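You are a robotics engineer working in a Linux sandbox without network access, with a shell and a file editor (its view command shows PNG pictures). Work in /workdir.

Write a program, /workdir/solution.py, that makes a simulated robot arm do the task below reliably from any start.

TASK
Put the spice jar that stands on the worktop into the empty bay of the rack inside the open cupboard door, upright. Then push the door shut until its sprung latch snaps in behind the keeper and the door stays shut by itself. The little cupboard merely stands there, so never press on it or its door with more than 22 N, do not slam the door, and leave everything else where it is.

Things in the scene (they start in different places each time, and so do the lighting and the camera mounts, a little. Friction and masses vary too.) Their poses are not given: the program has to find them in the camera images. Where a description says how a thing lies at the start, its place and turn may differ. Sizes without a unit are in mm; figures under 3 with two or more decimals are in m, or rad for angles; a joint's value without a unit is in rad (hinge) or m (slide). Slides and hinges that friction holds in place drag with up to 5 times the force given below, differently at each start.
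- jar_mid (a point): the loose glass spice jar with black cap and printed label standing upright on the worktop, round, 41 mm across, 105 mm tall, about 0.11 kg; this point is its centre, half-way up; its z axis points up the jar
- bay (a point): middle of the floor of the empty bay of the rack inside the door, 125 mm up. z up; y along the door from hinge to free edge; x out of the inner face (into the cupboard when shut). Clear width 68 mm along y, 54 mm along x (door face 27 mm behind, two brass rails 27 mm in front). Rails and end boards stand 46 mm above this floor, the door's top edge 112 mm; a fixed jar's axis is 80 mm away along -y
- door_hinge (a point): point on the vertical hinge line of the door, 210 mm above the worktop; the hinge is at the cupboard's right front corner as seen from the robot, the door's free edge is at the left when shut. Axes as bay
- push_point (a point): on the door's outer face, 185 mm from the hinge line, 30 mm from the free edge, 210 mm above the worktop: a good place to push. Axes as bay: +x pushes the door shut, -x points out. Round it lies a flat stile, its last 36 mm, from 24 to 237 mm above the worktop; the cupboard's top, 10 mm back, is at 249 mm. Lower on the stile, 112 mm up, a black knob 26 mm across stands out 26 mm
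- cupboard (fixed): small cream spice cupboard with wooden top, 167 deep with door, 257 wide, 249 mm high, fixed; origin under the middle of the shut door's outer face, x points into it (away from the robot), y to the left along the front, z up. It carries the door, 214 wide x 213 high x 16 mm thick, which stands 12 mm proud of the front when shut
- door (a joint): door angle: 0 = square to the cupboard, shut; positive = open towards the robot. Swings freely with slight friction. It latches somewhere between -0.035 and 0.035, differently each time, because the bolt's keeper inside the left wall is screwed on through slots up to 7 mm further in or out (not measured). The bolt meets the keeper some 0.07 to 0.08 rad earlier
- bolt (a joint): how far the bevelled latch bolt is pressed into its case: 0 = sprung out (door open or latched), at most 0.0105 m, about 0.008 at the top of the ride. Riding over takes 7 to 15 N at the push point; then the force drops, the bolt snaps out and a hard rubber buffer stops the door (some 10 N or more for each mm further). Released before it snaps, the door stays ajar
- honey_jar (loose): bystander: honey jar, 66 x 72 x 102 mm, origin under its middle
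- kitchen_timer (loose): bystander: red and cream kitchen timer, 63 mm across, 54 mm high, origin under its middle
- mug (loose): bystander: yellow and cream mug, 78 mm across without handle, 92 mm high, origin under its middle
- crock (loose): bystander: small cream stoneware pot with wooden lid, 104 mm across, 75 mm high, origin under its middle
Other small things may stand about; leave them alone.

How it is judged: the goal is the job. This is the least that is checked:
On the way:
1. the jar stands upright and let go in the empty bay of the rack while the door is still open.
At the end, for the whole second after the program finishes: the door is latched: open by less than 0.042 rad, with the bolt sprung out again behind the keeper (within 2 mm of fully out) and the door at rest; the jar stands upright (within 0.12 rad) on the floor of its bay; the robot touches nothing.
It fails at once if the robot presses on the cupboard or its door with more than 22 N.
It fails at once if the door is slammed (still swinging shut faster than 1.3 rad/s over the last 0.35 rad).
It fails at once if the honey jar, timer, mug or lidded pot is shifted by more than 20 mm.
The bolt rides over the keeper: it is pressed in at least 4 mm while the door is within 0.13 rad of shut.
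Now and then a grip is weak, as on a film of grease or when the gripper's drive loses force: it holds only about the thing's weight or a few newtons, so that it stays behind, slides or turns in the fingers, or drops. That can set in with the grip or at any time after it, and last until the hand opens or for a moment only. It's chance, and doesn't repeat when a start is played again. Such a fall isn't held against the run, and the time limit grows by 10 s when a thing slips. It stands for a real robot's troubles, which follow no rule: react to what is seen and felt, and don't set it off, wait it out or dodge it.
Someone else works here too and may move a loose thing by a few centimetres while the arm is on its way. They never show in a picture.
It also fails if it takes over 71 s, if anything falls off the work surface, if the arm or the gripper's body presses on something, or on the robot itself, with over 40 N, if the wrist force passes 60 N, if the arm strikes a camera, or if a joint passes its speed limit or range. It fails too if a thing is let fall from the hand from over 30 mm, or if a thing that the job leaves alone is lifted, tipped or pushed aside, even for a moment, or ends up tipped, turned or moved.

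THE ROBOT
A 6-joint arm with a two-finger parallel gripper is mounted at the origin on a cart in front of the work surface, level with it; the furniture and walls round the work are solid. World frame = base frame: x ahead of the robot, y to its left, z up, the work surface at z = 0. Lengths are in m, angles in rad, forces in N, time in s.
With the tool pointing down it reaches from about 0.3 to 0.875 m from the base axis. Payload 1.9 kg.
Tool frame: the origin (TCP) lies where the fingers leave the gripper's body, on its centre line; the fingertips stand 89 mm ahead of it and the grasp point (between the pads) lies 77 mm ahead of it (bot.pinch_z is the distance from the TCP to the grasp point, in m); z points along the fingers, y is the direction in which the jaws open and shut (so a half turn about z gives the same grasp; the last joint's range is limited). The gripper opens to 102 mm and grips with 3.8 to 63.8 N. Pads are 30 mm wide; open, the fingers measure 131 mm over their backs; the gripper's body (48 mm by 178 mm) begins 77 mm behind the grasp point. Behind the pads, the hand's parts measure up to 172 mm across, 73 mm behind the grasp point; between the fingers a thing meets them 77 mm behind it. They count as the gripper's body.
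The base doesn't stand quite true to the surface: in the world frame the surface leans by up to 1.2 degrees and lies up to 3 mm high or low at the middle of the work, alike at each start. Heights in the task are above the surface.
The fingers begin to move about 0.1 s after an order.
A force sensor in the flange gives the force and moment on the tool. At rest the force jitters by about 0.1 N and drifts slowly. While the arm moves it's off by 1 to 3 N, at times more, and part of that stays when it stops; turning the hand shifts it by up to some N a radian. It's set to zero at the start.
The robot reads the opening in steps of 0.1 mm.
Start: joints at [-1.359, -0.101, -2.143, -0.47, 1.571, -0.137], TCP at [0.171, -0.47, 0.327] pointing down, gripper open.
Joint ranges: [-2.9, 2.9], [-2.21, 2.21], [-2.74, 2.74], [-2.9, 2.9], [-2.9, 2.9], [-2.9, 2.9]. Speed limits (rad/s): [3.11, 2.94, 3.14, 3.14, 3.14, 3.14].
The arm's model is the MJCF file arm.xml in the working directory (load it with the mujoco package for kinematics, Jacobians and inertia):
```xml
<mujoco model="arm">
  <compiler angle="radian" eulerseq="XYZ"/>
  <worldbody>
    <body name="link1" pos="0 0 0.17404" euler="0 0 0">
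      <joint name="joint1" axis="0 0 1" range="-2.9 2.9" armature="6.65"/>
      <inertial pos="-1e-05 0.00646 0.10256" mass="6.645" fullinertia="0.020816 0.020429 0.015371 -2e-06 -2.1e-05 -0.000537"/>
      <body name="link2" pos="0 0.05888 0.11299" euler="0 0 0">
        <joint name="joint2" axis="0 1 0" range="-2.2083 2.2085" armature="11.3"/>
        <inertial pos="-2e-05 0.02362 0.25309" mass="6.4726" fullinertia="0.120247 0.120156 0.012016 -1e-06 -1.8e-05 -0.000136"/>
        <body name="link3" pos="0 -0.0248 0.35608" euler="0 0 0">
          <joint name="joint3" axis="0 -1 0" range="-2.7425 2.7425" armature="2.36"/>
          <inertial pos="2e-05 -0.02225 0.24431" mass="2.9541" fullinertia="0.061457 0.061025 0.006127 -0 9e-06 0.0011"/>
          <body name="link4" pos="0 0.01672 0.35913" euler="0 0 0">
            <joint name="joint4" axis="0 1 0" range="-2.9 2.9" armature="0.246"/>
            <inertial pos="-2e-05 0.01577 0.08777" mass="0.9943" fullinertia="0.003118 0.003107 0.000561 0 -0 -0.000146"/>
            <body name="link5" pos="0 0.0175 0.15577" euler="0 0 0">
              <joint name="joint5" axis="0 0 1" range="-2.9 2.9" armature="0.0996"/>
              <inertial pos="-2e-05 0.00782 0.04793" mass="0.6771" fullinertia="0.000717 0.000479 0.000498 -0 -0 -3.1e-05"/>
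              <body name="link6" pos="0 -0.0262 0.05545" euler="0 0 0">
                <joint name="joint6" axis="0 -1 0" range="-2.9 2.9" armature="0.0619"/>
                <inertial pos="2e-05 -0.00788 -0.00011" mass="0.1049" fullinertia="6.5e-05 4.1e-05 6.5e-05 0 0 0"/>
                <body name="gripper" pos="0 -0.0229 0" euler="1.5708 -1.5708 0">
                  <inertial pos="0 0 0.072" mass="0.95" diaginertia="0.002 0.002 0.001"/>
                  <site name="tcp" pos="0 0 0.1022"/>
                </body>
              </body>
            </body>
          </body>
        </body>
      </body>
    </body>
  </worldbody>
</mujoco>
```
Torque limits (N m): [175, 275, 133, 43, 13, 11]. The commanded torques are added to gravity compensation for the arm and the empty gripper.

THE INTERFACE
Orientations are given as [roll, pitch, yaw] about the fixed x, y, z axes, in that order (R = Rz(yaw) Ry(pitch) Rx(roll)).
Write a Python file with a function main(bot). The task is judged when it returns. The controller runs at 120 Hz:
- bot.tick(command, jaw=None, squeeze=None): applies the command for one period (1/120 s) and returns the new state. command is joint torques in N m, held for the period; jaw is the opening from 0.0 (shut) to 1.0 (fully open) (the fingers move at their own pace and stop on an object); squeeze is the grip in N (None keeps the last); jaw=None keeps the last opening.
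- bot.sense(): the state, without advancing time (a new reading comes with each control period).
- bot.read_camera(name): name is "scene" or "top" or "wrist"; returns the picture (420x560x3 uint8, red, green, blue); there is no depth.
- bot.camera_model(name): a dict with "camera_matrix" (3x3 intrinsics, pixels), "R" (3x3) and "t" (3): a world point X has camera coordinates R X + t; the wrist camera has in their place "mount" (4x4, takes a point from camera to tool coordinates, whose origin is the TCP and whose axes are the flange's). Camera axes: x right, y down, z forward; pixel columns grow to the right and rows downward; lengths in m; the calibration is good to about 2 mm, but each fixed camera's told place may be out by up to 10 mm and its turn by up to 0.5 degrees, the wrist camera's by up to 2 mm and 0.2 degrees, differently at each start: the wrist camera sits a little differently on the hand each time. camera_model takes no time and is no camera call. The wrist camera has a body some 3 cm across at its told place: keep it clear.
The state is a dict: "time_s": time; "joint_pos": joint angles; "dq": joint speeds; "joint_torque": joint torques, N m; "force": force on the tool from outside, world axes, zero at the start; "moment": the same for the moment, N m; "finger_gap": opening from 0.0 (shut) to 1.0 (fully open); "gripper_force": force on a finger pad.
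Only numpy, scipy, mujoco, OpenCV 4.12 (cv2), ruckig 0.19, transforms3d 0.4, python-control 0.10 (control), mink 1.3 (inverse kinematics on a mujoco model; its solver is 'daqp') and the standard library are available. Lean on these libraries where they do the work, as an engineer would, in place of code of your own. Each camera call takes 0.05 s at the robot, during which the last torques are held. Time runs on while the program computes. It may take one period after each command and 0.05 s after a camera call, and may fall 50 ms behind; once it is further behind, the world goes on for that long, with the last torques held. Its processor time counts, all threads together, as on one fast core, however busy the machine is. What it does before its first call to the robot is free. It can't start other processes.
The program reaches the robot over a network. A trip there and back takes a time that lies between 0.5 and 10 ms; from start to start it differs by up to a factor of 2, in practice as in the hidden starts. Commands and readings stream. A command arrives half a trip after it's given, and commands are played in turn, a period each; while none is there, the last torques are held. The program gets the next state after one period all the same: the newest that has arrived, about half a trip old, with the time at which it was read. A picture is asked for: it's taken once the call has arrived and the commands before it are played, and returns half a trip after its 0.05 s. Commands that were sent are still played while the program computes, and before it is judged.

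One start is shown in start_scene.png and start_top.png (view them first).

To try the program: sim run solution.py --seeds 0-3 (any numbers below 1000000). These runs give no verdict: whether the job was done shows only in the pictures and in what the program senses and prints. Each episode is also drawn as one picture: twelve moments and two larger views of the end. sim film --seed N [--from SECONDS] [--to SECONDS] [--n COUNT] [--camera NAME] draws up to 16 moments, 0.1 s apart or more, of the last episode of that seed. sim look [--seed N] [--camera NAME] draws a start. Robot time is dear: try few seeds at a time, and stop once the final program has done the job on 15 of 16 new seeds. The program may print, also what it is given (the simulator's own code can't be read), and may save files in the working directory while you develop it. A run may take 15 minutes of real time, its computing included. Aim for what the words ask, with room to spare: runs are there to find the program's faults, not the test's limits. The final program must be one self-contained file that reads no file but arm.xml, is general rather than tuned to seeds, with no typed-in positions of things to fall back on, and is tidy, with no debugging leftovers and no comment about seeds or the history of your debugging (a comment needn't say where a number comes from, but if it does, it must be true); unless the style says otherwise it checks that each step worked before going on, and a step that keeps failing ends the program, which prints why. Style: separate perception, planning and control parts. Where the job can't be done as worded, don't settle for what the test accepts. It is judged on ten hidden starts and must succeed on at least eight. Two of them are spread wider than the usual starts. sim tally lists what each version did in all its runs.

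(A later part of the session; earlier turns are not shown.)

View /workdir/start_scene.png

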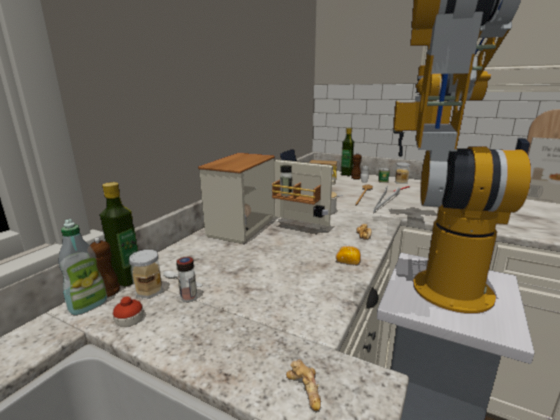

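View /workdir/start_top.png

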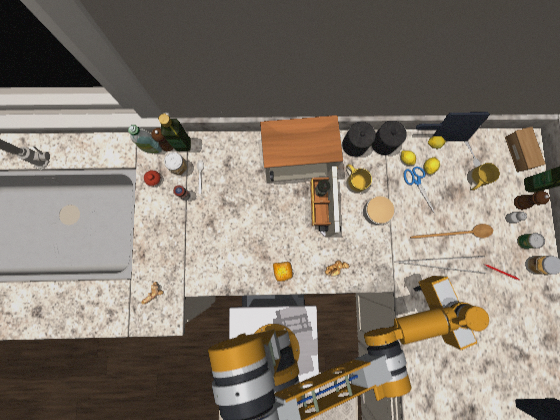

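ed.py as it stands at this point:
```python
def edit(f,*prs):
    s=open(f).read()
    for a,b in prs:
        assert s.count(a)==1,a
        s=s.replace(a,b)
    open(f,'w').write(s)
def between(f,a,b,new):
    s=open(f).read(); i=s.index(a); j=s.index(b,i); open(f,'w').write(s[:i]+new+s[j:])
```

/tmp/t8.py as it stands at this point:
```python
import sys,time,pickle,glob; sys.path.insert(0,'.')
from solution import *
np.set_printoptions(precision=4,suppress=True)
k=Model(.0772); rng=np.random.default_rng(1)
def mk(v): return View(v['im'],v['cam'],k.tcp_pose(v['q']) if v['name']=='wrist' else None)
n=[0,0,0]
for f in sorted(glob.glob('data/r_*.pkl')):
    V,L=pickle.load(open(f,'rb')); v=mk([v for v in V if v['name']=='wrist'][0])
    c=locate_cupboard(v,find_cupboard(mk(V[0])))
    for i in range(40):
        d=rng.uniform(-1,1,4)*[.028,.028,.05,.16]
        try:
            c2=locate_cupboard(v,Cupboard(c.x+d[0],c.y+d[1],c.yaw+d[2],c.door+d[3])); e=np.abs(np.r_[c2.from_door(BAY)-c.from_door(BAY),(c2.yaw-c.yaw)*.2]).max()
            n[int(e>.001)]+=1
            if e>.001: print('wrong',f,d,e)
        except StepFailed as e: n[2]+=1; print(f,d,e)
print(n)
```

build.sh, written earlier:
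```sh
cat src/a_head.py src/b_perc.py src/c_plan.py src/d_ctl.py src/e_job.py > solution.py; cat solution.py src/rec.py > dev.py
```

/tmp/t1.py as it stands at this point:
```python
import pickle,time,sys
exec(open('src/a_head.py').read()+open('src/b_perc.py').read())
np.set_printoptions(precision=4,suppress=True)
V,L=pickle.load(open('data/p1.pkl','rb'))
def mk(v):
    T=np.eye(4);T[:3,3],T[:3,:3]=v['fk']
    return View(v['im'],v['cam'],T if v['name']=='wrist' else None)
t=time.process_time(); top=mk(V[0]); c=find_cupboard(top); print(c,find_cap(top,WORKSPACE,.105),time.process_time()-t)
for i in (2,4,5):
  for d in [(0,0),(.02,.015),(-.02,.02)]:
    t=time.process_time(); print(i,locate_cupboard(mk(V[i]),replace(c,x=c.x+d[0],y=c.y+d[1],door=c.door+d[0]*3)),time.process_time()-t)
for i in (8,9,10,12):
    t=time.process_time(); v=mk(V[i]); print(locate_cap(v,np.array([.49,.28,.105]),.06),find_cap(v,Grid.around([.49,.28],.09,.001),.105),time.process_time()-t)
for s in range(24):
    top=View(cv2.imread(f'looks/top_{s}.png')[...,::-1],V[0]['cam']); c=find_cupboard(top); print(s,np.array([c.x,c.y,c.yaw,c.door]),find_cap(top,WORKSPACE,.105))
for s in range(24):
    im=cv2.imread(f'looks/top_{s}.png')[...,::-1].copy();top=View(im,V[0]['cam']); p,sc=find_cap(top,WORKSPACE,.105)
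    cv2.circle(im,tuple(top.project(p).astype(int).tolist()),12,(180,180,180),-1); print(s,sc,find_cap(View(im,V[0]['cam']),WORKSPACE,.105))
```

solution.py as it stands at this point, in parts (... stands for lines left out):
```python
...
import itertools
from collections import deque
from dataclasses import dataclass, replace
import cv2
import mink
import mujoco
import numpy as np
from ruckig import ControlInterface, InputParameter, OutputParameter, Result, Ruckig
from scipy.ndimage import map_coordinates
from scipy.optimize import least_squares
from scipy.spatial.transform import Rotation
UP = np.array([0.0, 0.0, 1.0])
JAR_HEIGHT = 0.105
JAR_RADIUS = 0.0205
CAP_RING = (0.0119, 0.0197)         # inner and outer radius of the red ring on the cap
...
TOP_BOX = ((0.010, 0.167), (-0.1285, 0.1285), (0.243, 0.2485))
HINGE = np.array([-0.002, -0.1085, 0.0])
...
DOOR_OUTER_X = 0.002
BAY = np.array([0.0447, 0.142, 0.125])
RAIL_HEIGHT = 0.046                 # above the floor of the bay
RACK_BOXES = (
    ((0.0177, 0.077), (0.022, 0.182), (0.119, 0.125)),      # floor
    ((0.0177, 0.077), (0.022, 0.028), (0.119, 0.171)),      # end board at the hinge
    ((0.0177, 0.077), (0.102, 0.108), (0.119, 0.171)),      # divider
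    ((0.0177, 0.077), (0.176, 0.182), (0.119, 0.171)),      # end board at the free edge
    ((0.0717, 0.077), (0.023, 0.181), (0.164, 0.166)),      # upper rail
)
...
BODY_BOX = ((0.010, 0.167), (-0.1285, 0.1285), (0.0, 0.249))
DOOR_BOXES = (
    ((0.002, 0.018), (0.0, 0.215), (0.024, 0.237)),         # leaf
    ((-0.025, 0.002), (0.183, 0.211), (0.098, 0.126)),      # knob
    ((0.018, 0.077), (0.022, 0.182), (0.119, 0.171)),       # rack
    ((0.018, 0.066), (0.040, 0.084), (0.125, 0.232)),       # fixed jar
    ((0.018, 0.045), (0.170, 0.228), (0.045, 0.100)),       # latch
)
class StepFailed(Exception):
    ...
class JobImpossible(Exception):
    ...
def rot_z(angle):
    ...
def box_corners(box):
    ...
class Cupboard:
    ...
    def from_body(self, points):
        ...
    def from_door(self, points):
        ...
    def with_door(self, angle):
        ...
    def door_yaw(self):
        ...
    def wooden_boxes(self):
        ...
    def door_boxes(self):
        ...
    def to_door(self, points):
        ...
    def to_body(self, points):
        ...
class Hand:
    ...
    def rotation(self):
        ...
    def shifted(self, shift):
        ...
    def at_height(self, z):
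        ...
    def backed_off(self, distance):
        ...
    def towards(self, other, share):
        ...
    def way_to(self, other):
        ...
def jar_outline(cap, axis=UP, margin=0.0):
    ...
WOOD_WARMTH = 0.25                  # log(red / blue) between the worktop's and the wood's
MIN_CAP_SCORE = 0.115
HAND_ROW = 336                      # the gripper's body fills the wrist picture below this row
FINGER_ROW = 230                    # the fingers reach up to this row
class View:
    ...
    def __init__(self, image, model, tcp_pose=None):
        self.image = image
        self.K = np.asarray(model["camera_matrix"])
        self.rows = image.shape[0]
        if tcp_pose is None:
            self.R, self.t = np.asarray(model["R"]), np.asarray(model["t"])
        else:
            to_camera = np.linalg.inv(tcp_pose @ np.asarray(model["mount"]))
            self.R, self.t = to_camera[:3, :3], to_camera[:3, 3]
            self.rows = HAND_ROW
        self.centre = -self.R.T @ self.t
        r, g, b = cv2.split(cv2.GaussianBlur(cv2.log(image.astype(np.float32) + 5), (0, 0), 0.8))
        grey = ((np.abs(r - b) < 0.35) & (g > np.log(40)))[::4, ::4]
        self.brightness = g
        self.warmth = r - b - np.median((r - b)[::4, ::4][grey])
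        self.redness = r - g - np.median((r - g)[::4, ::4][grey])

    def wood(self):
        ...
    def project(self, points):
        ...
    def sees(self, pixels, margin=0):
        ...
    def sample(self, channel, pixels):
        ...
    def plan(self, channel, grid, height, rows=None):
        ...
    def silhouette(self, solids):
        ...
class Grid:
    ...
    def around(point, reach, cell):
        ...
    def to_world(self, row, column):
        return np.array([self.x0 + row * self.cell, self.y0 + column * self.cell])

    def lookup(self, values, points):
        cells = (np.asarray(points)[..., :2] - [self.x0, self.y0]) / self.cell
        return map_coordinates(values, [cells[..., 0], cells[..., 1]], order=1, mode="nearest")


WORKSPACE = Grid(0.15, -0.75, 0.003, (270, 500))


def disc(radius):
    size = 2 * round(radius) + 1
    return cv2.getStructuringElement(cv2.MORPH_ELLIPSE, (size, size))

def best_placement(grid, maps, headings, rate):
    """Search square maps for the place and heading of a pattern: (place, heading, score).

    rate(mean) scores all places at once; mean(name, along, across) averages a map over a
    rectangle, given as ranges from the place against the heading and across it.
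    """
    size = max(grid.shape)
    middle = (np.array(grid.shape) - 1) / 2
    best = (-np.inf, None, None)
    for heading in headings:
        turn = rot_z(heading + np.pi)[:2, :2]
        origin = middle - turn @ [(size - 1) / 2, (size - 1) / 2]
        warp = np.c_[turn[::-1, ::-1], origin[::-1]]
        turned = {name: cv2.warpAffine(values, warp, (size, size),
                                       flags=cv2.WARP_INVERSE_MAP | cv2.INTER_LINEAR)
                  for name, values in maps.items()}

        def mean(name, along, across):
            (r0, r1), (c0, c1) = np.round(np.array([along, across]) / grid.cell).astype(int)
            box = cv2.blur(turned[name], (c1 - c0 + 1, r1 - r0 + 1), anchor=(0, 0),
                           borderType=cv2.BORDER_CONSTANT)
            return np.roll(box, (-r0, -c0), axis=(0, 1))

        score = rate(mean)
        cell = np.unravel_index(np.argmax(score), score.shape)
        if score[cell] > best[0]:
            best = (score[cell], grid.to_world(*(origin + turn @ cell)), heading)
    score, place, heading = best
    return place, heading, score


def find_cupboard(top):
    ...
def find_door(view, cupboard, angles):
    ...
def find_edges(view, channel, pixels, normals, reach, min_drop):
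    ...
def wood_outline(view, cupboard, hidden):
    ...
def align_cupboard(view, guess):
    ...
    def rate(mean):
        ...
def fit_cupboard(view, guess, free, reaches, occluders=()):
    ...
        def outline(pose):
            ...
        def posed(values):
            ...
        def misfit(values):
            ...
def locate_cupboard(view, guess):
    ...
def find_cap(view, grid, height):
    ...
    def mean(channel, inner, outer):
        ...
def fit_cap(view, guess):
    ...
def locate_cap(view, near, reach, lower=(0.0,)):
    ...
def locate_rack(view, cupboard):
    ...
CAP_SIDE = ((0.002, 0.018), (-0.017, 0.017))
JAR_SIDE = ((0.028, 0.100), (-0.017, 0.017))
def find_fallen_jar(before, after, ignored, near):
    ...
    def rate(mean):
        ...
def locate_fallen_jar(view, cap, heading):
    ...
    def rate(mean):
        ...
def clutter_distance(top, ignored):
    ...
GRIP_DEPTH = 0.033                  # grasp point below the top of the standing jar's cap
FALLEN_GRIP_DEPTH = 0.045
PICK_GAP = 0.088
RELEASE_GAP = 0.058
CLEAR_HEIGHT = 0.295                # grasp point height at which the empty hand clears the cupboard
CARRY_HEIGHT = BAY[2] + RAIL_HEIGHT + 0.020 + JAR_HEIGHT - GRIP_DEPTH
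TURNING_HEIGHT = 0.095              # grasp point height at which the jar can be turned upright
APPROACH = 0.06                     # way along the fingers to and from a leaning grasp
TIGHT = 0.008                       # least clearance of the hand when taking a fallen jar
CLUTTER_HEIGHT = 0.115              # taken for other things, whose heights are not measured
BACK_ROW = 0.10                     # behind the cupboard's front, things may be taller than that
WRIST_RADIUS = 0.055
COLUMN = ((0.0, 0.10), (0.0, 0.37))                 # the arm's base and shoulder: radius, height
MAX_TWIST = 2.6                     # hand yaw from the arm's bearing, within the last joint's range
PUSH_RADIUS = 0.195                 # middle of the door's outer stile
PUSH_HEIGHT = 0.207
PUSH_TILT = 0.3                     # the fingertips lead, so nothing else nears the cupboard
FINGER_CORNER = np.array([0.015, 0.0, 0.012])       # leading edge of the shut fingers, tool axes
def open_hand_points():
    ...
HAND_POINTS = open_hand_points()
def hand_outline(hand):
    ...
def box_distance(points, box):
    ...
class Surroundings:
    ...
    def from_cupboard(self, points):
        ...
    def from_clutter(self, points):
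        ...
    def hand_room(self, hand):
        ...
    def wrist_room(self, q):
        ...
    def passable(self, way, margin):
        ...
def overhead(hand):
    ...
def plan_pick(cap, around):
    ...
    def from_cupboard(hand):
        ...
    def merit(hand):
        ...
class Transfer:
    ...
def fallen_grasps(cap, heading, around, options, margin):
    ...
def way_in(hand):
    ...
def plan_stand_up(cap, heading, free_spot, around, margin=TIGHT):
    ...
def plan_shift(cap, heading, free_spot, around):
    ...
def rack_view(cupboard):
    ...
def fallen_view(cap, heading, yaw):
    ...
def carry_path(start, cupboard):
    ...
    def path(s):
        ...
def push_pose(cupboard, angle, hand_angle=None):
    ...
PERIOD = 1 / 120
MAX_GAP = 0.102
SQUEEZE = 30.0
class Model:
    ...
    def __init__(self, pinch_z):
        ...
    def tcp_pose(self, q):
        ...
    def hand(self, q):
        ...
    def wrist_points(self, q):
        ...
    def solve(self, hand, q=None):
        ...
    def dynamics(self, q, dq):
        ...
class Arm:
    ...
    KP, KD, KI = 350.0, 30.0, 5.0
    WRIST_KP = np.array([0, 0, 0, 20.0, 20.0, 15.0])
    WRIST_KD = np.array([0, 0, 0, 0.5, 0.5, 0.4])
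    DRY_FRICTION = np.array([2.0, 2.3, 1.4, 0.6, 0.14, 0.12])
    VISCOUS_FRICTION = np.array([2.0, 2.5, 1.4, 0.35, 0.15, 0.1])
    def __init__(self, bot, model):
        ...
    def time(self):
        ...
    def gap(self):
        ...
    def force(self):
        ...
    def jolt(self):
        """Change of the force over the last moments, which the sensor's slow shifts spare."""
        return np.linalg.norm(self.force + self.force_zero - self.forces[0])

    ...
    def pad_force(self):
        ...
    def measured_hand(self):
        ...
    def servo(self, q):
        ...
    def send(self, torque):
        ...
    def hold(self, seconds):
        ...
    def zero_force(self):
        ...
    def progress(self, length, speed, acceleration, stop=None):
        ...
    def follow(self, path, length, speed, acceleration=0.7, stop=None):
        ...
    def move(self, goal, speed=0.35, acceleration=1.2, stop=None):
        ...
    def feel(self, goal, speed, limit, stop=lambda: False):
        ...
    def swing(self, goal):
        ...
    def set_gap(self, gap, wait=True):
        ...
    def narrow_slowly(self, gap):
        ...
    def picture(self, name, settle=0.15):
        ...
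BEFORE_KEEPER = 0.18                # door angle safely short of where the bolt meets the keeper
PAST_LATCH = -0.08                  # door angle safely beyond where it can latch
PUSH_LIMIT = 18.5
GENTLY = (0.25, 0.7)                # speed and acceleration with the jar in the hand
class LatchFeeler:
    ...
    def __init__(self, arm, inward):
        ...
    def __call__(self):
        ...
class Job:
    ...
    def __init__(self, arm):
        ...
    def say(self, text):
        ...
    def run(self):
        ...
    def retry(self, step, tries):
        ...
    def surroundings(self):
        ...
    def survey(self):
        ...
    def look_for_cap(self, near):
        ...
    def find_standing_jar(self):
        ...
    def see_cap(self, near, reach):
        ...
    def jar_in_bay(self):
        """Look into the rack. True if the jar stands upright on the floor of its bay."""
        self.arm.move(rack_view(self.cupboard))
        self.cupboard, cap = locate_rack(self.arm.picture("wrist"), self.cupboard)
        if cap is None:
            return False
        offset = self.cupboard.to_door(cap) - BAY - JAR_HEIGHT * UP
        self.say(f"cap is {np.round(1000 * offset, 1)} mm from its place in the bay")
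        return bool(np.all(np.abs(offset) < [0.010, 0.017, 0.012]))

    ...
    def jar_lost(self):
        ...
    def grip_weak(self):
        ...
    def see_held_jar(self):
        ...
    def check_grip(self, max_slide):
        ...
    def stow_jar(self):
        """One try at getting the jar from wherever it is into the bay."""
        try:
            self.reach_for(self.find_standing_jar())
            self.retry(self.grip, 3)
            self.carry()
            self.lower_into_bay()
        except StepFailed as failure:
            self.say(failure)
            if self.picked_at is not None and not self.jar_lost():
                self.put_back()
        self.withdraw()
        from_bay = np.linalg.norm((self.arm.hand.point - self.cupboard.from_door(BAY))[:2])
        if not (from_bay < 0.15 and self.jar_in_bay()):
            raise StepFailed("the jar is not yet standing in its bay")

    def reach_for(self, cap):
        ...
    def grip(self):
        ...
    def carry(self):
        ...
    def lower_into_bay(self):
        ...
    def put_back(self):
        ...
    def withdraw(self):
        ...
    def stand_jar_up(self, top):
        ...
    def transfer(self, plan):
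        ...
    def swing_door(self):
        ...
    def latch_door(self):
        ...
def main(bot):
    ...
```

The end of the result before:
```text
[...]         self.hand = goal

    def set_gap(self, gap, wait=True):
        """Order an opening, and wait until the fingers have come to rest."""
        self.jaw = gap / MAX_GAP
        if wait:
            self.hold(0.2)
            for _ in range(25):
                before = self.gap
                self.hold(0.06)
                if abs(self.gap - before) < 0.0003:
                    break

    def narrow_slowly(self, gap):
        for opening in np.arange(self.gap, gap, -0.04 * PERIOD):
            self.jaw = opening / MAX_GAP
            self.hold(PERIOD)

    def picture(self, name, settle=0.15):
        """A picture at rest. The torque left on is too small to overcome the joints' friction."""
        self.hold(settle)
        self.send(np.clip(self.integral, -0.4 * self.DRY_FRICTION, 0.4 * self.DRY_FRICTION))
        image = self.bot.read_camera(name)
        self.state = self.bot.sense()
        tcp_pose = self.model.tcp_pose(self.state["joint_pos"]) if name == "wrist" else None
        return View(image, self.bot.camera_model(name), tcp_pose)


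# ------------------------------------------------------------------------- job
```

```bash
cd /workdir; python - <<'E'
from ed import *
edit('src/b_perc.py',("        self.centre = -self.R.T @ self.t\n",""),
("WORKSPACE = Grid(0.15, -0.75, 0.003, (270, 500))","WORKSPACE = Grid(0.15, -0.75, 0.003, (270, 500))    # the area within the arm's reach"),
("    score, place, heading = best\n    return place, heading, score\n","    return best\n"),
("best = (-np.inf, None, None)","best = (None, None, -np.inf)"),
("if score[cell] > best[0]:","if score[cell] > best[2]:"),
("best = (score[cell], grid.to_world(*(origin + turn @ cell)), heading)","best = (grid.to_world(*(origin + turn @ cell)), heading, score[cell])"))
edit('src/e_job.py',("self.arm.move(rack_view(self.cupboard))","self.arm.swing(rack_view(self.cupboard))"),
("""        if not (from_bay < 0.15 and self.jar_in_bay()):""","""        may_be_in_bay = from_bay < 0.15 or self.arm.hand is self.parked
        if not (may_be_in_bay and self.jar_in_bay()):"""))
edit('src/d_ctl.py',('"""Change of the force over the last moments, which the sensor\'s slow shifts spare."""','"""Change of the force over the last 0.15 s, little affected by the sensor\'s drift."""'))
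E
sh build.sh; awk 'length>100' solution.py; python /tmp/t8.py | tail -2; sim run solution.py --seeds 1000-1007
```

```text
[680, 0, 0]
seed 1000: ran (33.06 s, 1.02 s of it while the program computed)
  peaks (forces smoothed over 0.04 s; joint_speed as a share of its limit): {'wrist_N': 9.54, 'joint_speed': 0.57}; upsets: ['spice_jar was moved 30 mm at 3.1 s']
  printed:
      2.4 s  cupboard at (0.613, -0.041), turned -0.11, door open 1.42
     18.4 s  cap is [ 0.8  0.2 -0.6] mm from its place in the bay
     31.0 s  the bolt rode over at 8.2 N; let go, the door stands 0.9 mm out from the buffer
     31.8 s  done: the jar is in the rack and the door is latched
seed 1001: ran (34.27 s, 1.18 s of it while the program computed)
  peaks (forces smoothed over 0.04 s; joint_speed as a share of its limit): {'wrist_N': 9.21, 'joint_speed': 0.58}; upsets: ['spice_jar was moved 31 mm at 4.9 s']
  printed:
      2.6 s  cupboard at (0.533, -0.153), turned 0.13, door open 1.30
      5.5 s  the jar is not quite where it was; following it
     20.6 s  cap is [-0.1 -0.1  0.3] mm from its place in the bay
     32.2 s  the bolt rode over at 8.3 N; let go, the door stands 1.0 mm out from the buffer
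     33.0 s  done: the jar is in the rack and the door is latched
seed 1002: ran (32.77 s, 1.1 s of it while the program computed)
  peaks (forces smoothed over 0.04 s; joint_speed as a share of its limit): {'wrist_N': 9.59, 'joint_speed': 0.57}
  printed:
      2.6 s  cupboard at (0.604, -0.058), turned -0.04, door open 1.51
     18.2 s  cap is [-0.3 -0.3 -0.3] mm from its place in the bay
     30.7 s  the bolt rode over at 8.9 N; let go, the door stands 0.5 mm out from the buffer
     31.5 s  done: the jar is in the rack and the door is latched
seed 1003: ran (34.19 s, 1.29 s of it while the program computed)
  peaks (forces smoothed over 0.04 s; joint_speed as a share of its limit): {'wrist_N': 10.14, 'joint_speed': 0.57}; upsets: ['spice_jar was moved 34 mm at 3.6 s']
  printed:
      2.7 s  cupboard at (0.575, -0.034), turned 0.06, door open 1.54
     18.9 s  cap is [ 0.6 -0.1  0.4] mm from its place in the bay
     32.1 s  the bolt rode over at 8.0 N; let go, the door stands 0.5 mm out from the buffer
     32.9 s  done: the jar is in the rack and the door is latched
seed 1004: ran (33.77 s, 1.07 s of it while the program computed)
  peaks (forces smoothed over 0.04 s; joint_speed as a share of its limit): {'wrist_N': 9.46, 'joint_speed': 0.57}; upsets: ['spice_jar was moved 32 mm at 4.5 s']
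  printed:
      2.5 s  cupboard at (0.618, -0.096), turned -0.04, door open 1.34
      5.2 s  the jar is not quite where it was; following it
     19.1 s  cap is [ 0.4 -0.4  0.3] mm from its place in the bay
     31.7 s  the bolt rode over at 7.9 N; let go, the door stands 0.8 mm out from the buffer
     32.5 s  done: the jar is in the rack and the door is latched
seed 1005: ran (33.39 s, 1.02 s of it while the program computed)
  peaks (forces smoothed over 0.04 s; joint_speed as a share of its limit): {'wrist_N': 10.18, 'joint_speed': 0.57}
  printed:
      2.5 s  cupboard at (0.599, -0.031), turned 0.04, door open 1.47
     18.3 s  cap is [ 0.6 -0.4  0.2] mm from its place in the bay
     31.3 s  the bolt rode over at 8.3 N; let go, the door stands 0.7 mm out from the buffer
     32.1 s  done: the jar is in the rack and the door is latched
seed 1006: ran (36.86 s, 1.38 s of it while the program computed)
  peaks (forces smoothed over 0.04 s; joint_speed as a share of its limit): {'wrist_N': 8.83, 'joint_speed': 0.57}; upsets: ['spice_jar was moved 27 mm at 4.7 s']
  printed:
      2.6 s  cupboard at (0.591, -0.101), turned -0.10, door open 1.46
      5.4 s  the jar is not quite where it was; following it
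      9.6 s  the grip is weak; trying again
     21.7 s  cap is [ 0.2 -0.3  0.3] mm from its place in the bay
     34.8 s  the bolt rode over at 7.9 N; let go, the door stands 0.7 mm out from the buffer
     35.6 s  done: the jar is in the rack and the door is latched
seed 1007: ran (34.79 s, 0.97 s of it while the program computed)
  peaks (forces smoothed over 0.04 s; joint_speed as a share of its limit): {'wrist_N': 9.5, 'joint_speed': 0.57}; upsets: ['spice_jar was moved 19 mm at 3.6 s']
  printed:
      2.4 s  cupboard at (0.615, -0.073), turned -0.12, door open 1.36
     20.1 s  cap is [ 0.5  0.  -0.6] mm from its place in the bay
     32.7 s  the bolt rode over at 7.6 N; let go, the door stands 0.8 mm out from the buffer
     33.5 s  done: the jar is in the rack and the door is latched
seed 1000 drawn, picture: /workdir/pics/film_30_1000.png
seed 1001 drawn, picture: /workdir/pics/film_30_1001.png
seed 1002 drawn, picture: /workdir/pics/film_30_1002.png
seed 1003 drawn, picture: /workdir/pics/film_30_1003.png
seed 1004 drawn, picture: /workdir/pics/film_30_1004.png
seed 1005 drawn, picture: /workdir/pics/film_30_1005.png
seed 1006 drawn, picture: /workdir/pics/film_30_1006.png
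seed 1007 drawn, picture: /workdir/pics/film_30_1007.png
8 run
```

```bash
cd /workdir; sim run solution.py --seeds 1008-1015
```

```text
seed 1008: ran (32.85 s, 1.06 s of it while the program computed)
  peaks (forces smoothed over 0.04 s; joint_speed as a share of its limit): {'wrist_N': 10.25, 'joint_speed': 0.57}; upsets: ['spice_jar was moved 19 mm at 4.1 s']
  printed:
      2.4 s  cupboard at (0.602, 0.035), turned 0.17, door open 1.34
      5.0 s  the jar is not quite where it was; following it
     17.6 s  cap is [ 0.6  0.  -0.5] mm from its place in the bay
     30.8 s  the bolt rode over at 8.2 N; let go, the door stands 0.8 mm out from the buffer
     31.6 s  done: the jar is in the rack and the door is latched
seed 1009: ran (38.24 s, 1.28 s of it while the program computed)
  peaks (forces smoothed over 0.04 s; joint_speed as a share of its limit): {'wrist_N': 10.0, 'joint_speed': 0.57}; upsets: ['spice_jar was moved 32 mm at 4.7 s']
  printed:
      2.3 s  cupboard at (0.600, -0.034), turned -0.08, door open 1.27
      5.5 s  the jar is not quite where it was; following it
     11.7 s  the grip is weak; trying again
     23.2 s  cap is [ 0.4 -0.1 -0.4] mm from its place in the bay
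     36.1 s  the bolt rode over at 7.8 N; let go, the door stands 0.7 mm out from the buffer
     36.9 s  done: the jar is in the rack and the door is latched
seed 1010: ran (31.62 s, 1.08 s of it while the program computed)
  peaks (forces smoothed over 0.04 s; joint_speed as a share of its limit): {'wrist_N': 10.68, 'joint_speed': 0.57}
  printed:
      2.4 s  cupboard at (0.601, 0.072), turned 0.17, door open 1.28
     16.8 s  cap is [1.  0.4 0.2] mm from its place in the bay
     29.5 s  the bolt rode over at 8.1 N; let go, the door stands 0.8 mm out from the buffer
     30.3 s  done: the jar is in the rack and the door is latched
seed 1011: ran (33.13 s, 1.16 s of it while the program computed)
  peaks (forces smoothed over 0.04 s; joint_speed as a share of its limit): {'wrist_N': 9.43, 'joint_speed': 0.57}; upsets: ['spice_jar was moved 32 mm at 4.6 s']
  printed:
      2.5 s  cupboard at (0.618, 0.006), turned -0.15, door open 1.55
      5.3 s  the jar is not quite where it was; following it
     18.8 s  cap is [ 0.6 -0.9  1.5] mm from its place in the bay
     31.0 s  the bolt rode over at 8.3 N; let go, the door stands 1.0 mm out from the buffer
     31.8 s  done: the jar is in the rack and the door is latched
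seed 1012: ran (35.58 s, 1.02 s of it while the program computed)
  peaks (forces smoothed over 0.04 s; joint_speed as a share of its limit): {'wrist_N': 9.27, 'joint_speed': 0.57}
  printed:
      2.6 s  cupboard at (0.615, 0.012), turned 0.13, door open 1.55
     20.5 s  cap is [0.1 0.3 0.1] mm from its place in the bay
     33.5 s  the bolt rode over at 8.2 N; let go, the door stands 0.7 mm out from the buffer
     34.3 s  done: the jar is in the rack and the door is latched
seed 1013: ran (34.47 s, 1.01 s of it while the program computed)
  peaks (forces smoothed over 0.04 s; joint_speed as a share of its limit): {'wrist_N': 8.54, 'joint_speed': 0.58}; upsets: ['spice_jar was moved 30 mm at 4.6 s']
  printed:
      2.5 s  cupboard at (0.597, -0.044), turned -0.02, door open 1.48
      5.3 s  the jar is not quite where it was; following it
     19.4 s  cap is [ 0.1 -0.6 -0.2] mm from its place in the bay
     32.4 s  the bolt rode over at 8.1 N; let go, the door stands 0.6 mm out from the buffer
     33.2 s  done: the jar is in the rack and the door is latched
seed 1014: ran (35.0 s, 1.04 s of it while the program computed)
  peaks (forces smoothed over 0.04 s; joint_speed as a share of its limit): {'wrist_N': 9.0, 'joint_speed': 0.58}
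  printed:
      2.7 s  cupboard at (0.576, -0.079), turned 0.18, door open 1.43
     20.3 s  cap is [ 0.2 -1.   1.3] mm from its place in the bay
     32.9 s  the bolt rode over at 8.7 N; let go, the door stands 0.4 mm out from the buffer
     33.7 s  done: the jar is in the rack and the door is latched
seed 1015: ran (28.22 s, 2.17 s of it while the program computed)
  peaks (forces smoothed over 0.04 s; joint_speed as a share of its limit): {'wrist_N': 2.61, 'joint_speed': 0.58}
  printed:
      2.4 s  cupboard at (0.619, 0.098), turned -0.15, door open 1.35
      7.4 s  the jar is nowhere to be seen on the worktop
      7.4 s  the jar is not yet standing in its bay; trying again
     11.2 s  the jar is nowhere to be seen on the worktop
     11.2 s  the jar is not yet standing in its bay; trying again
     15.1 s  the jar is nowhere to be seen on the worktop
     15.1 s  the jar is not yet standing in its bay; trying again
     18.9 s  the jar is nowhere to be seen on the worktop
     18.9 s  the jar is not yet standing in its bay; trying again
     22.8 s  the jar is nowhere to be seen on the worktop
     22.8 s  the jar is not yet standing in its bay; trying again
     26.6 s  the jar is nowhere to be seen on the worktop
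     26.6 s  giving up: the jar is not yet standing in its bay
seed 1008 drawn, picture: /workdir/pics/film_38_1008.png
seed 1009 drawn, picture: /workdir/pics/film_38_1009.png
seed 1010 drawn, picture: /workdir/pics/film_38_1010.png
seed 1011 drawn, picture: /workdir/pics/film_38_1011.png
seed 1012 drawn, picture: /workdir/pics/film_38_1012.png
seed 1013 drawn, picture: /workdir/pics/film_38_1013.png
seed 1014 drawn, picture: /workdir/pics/film_38_1014.png
seed 1015 drawn, picture: /workdir/pics/film_38_1015.png
8 run
```

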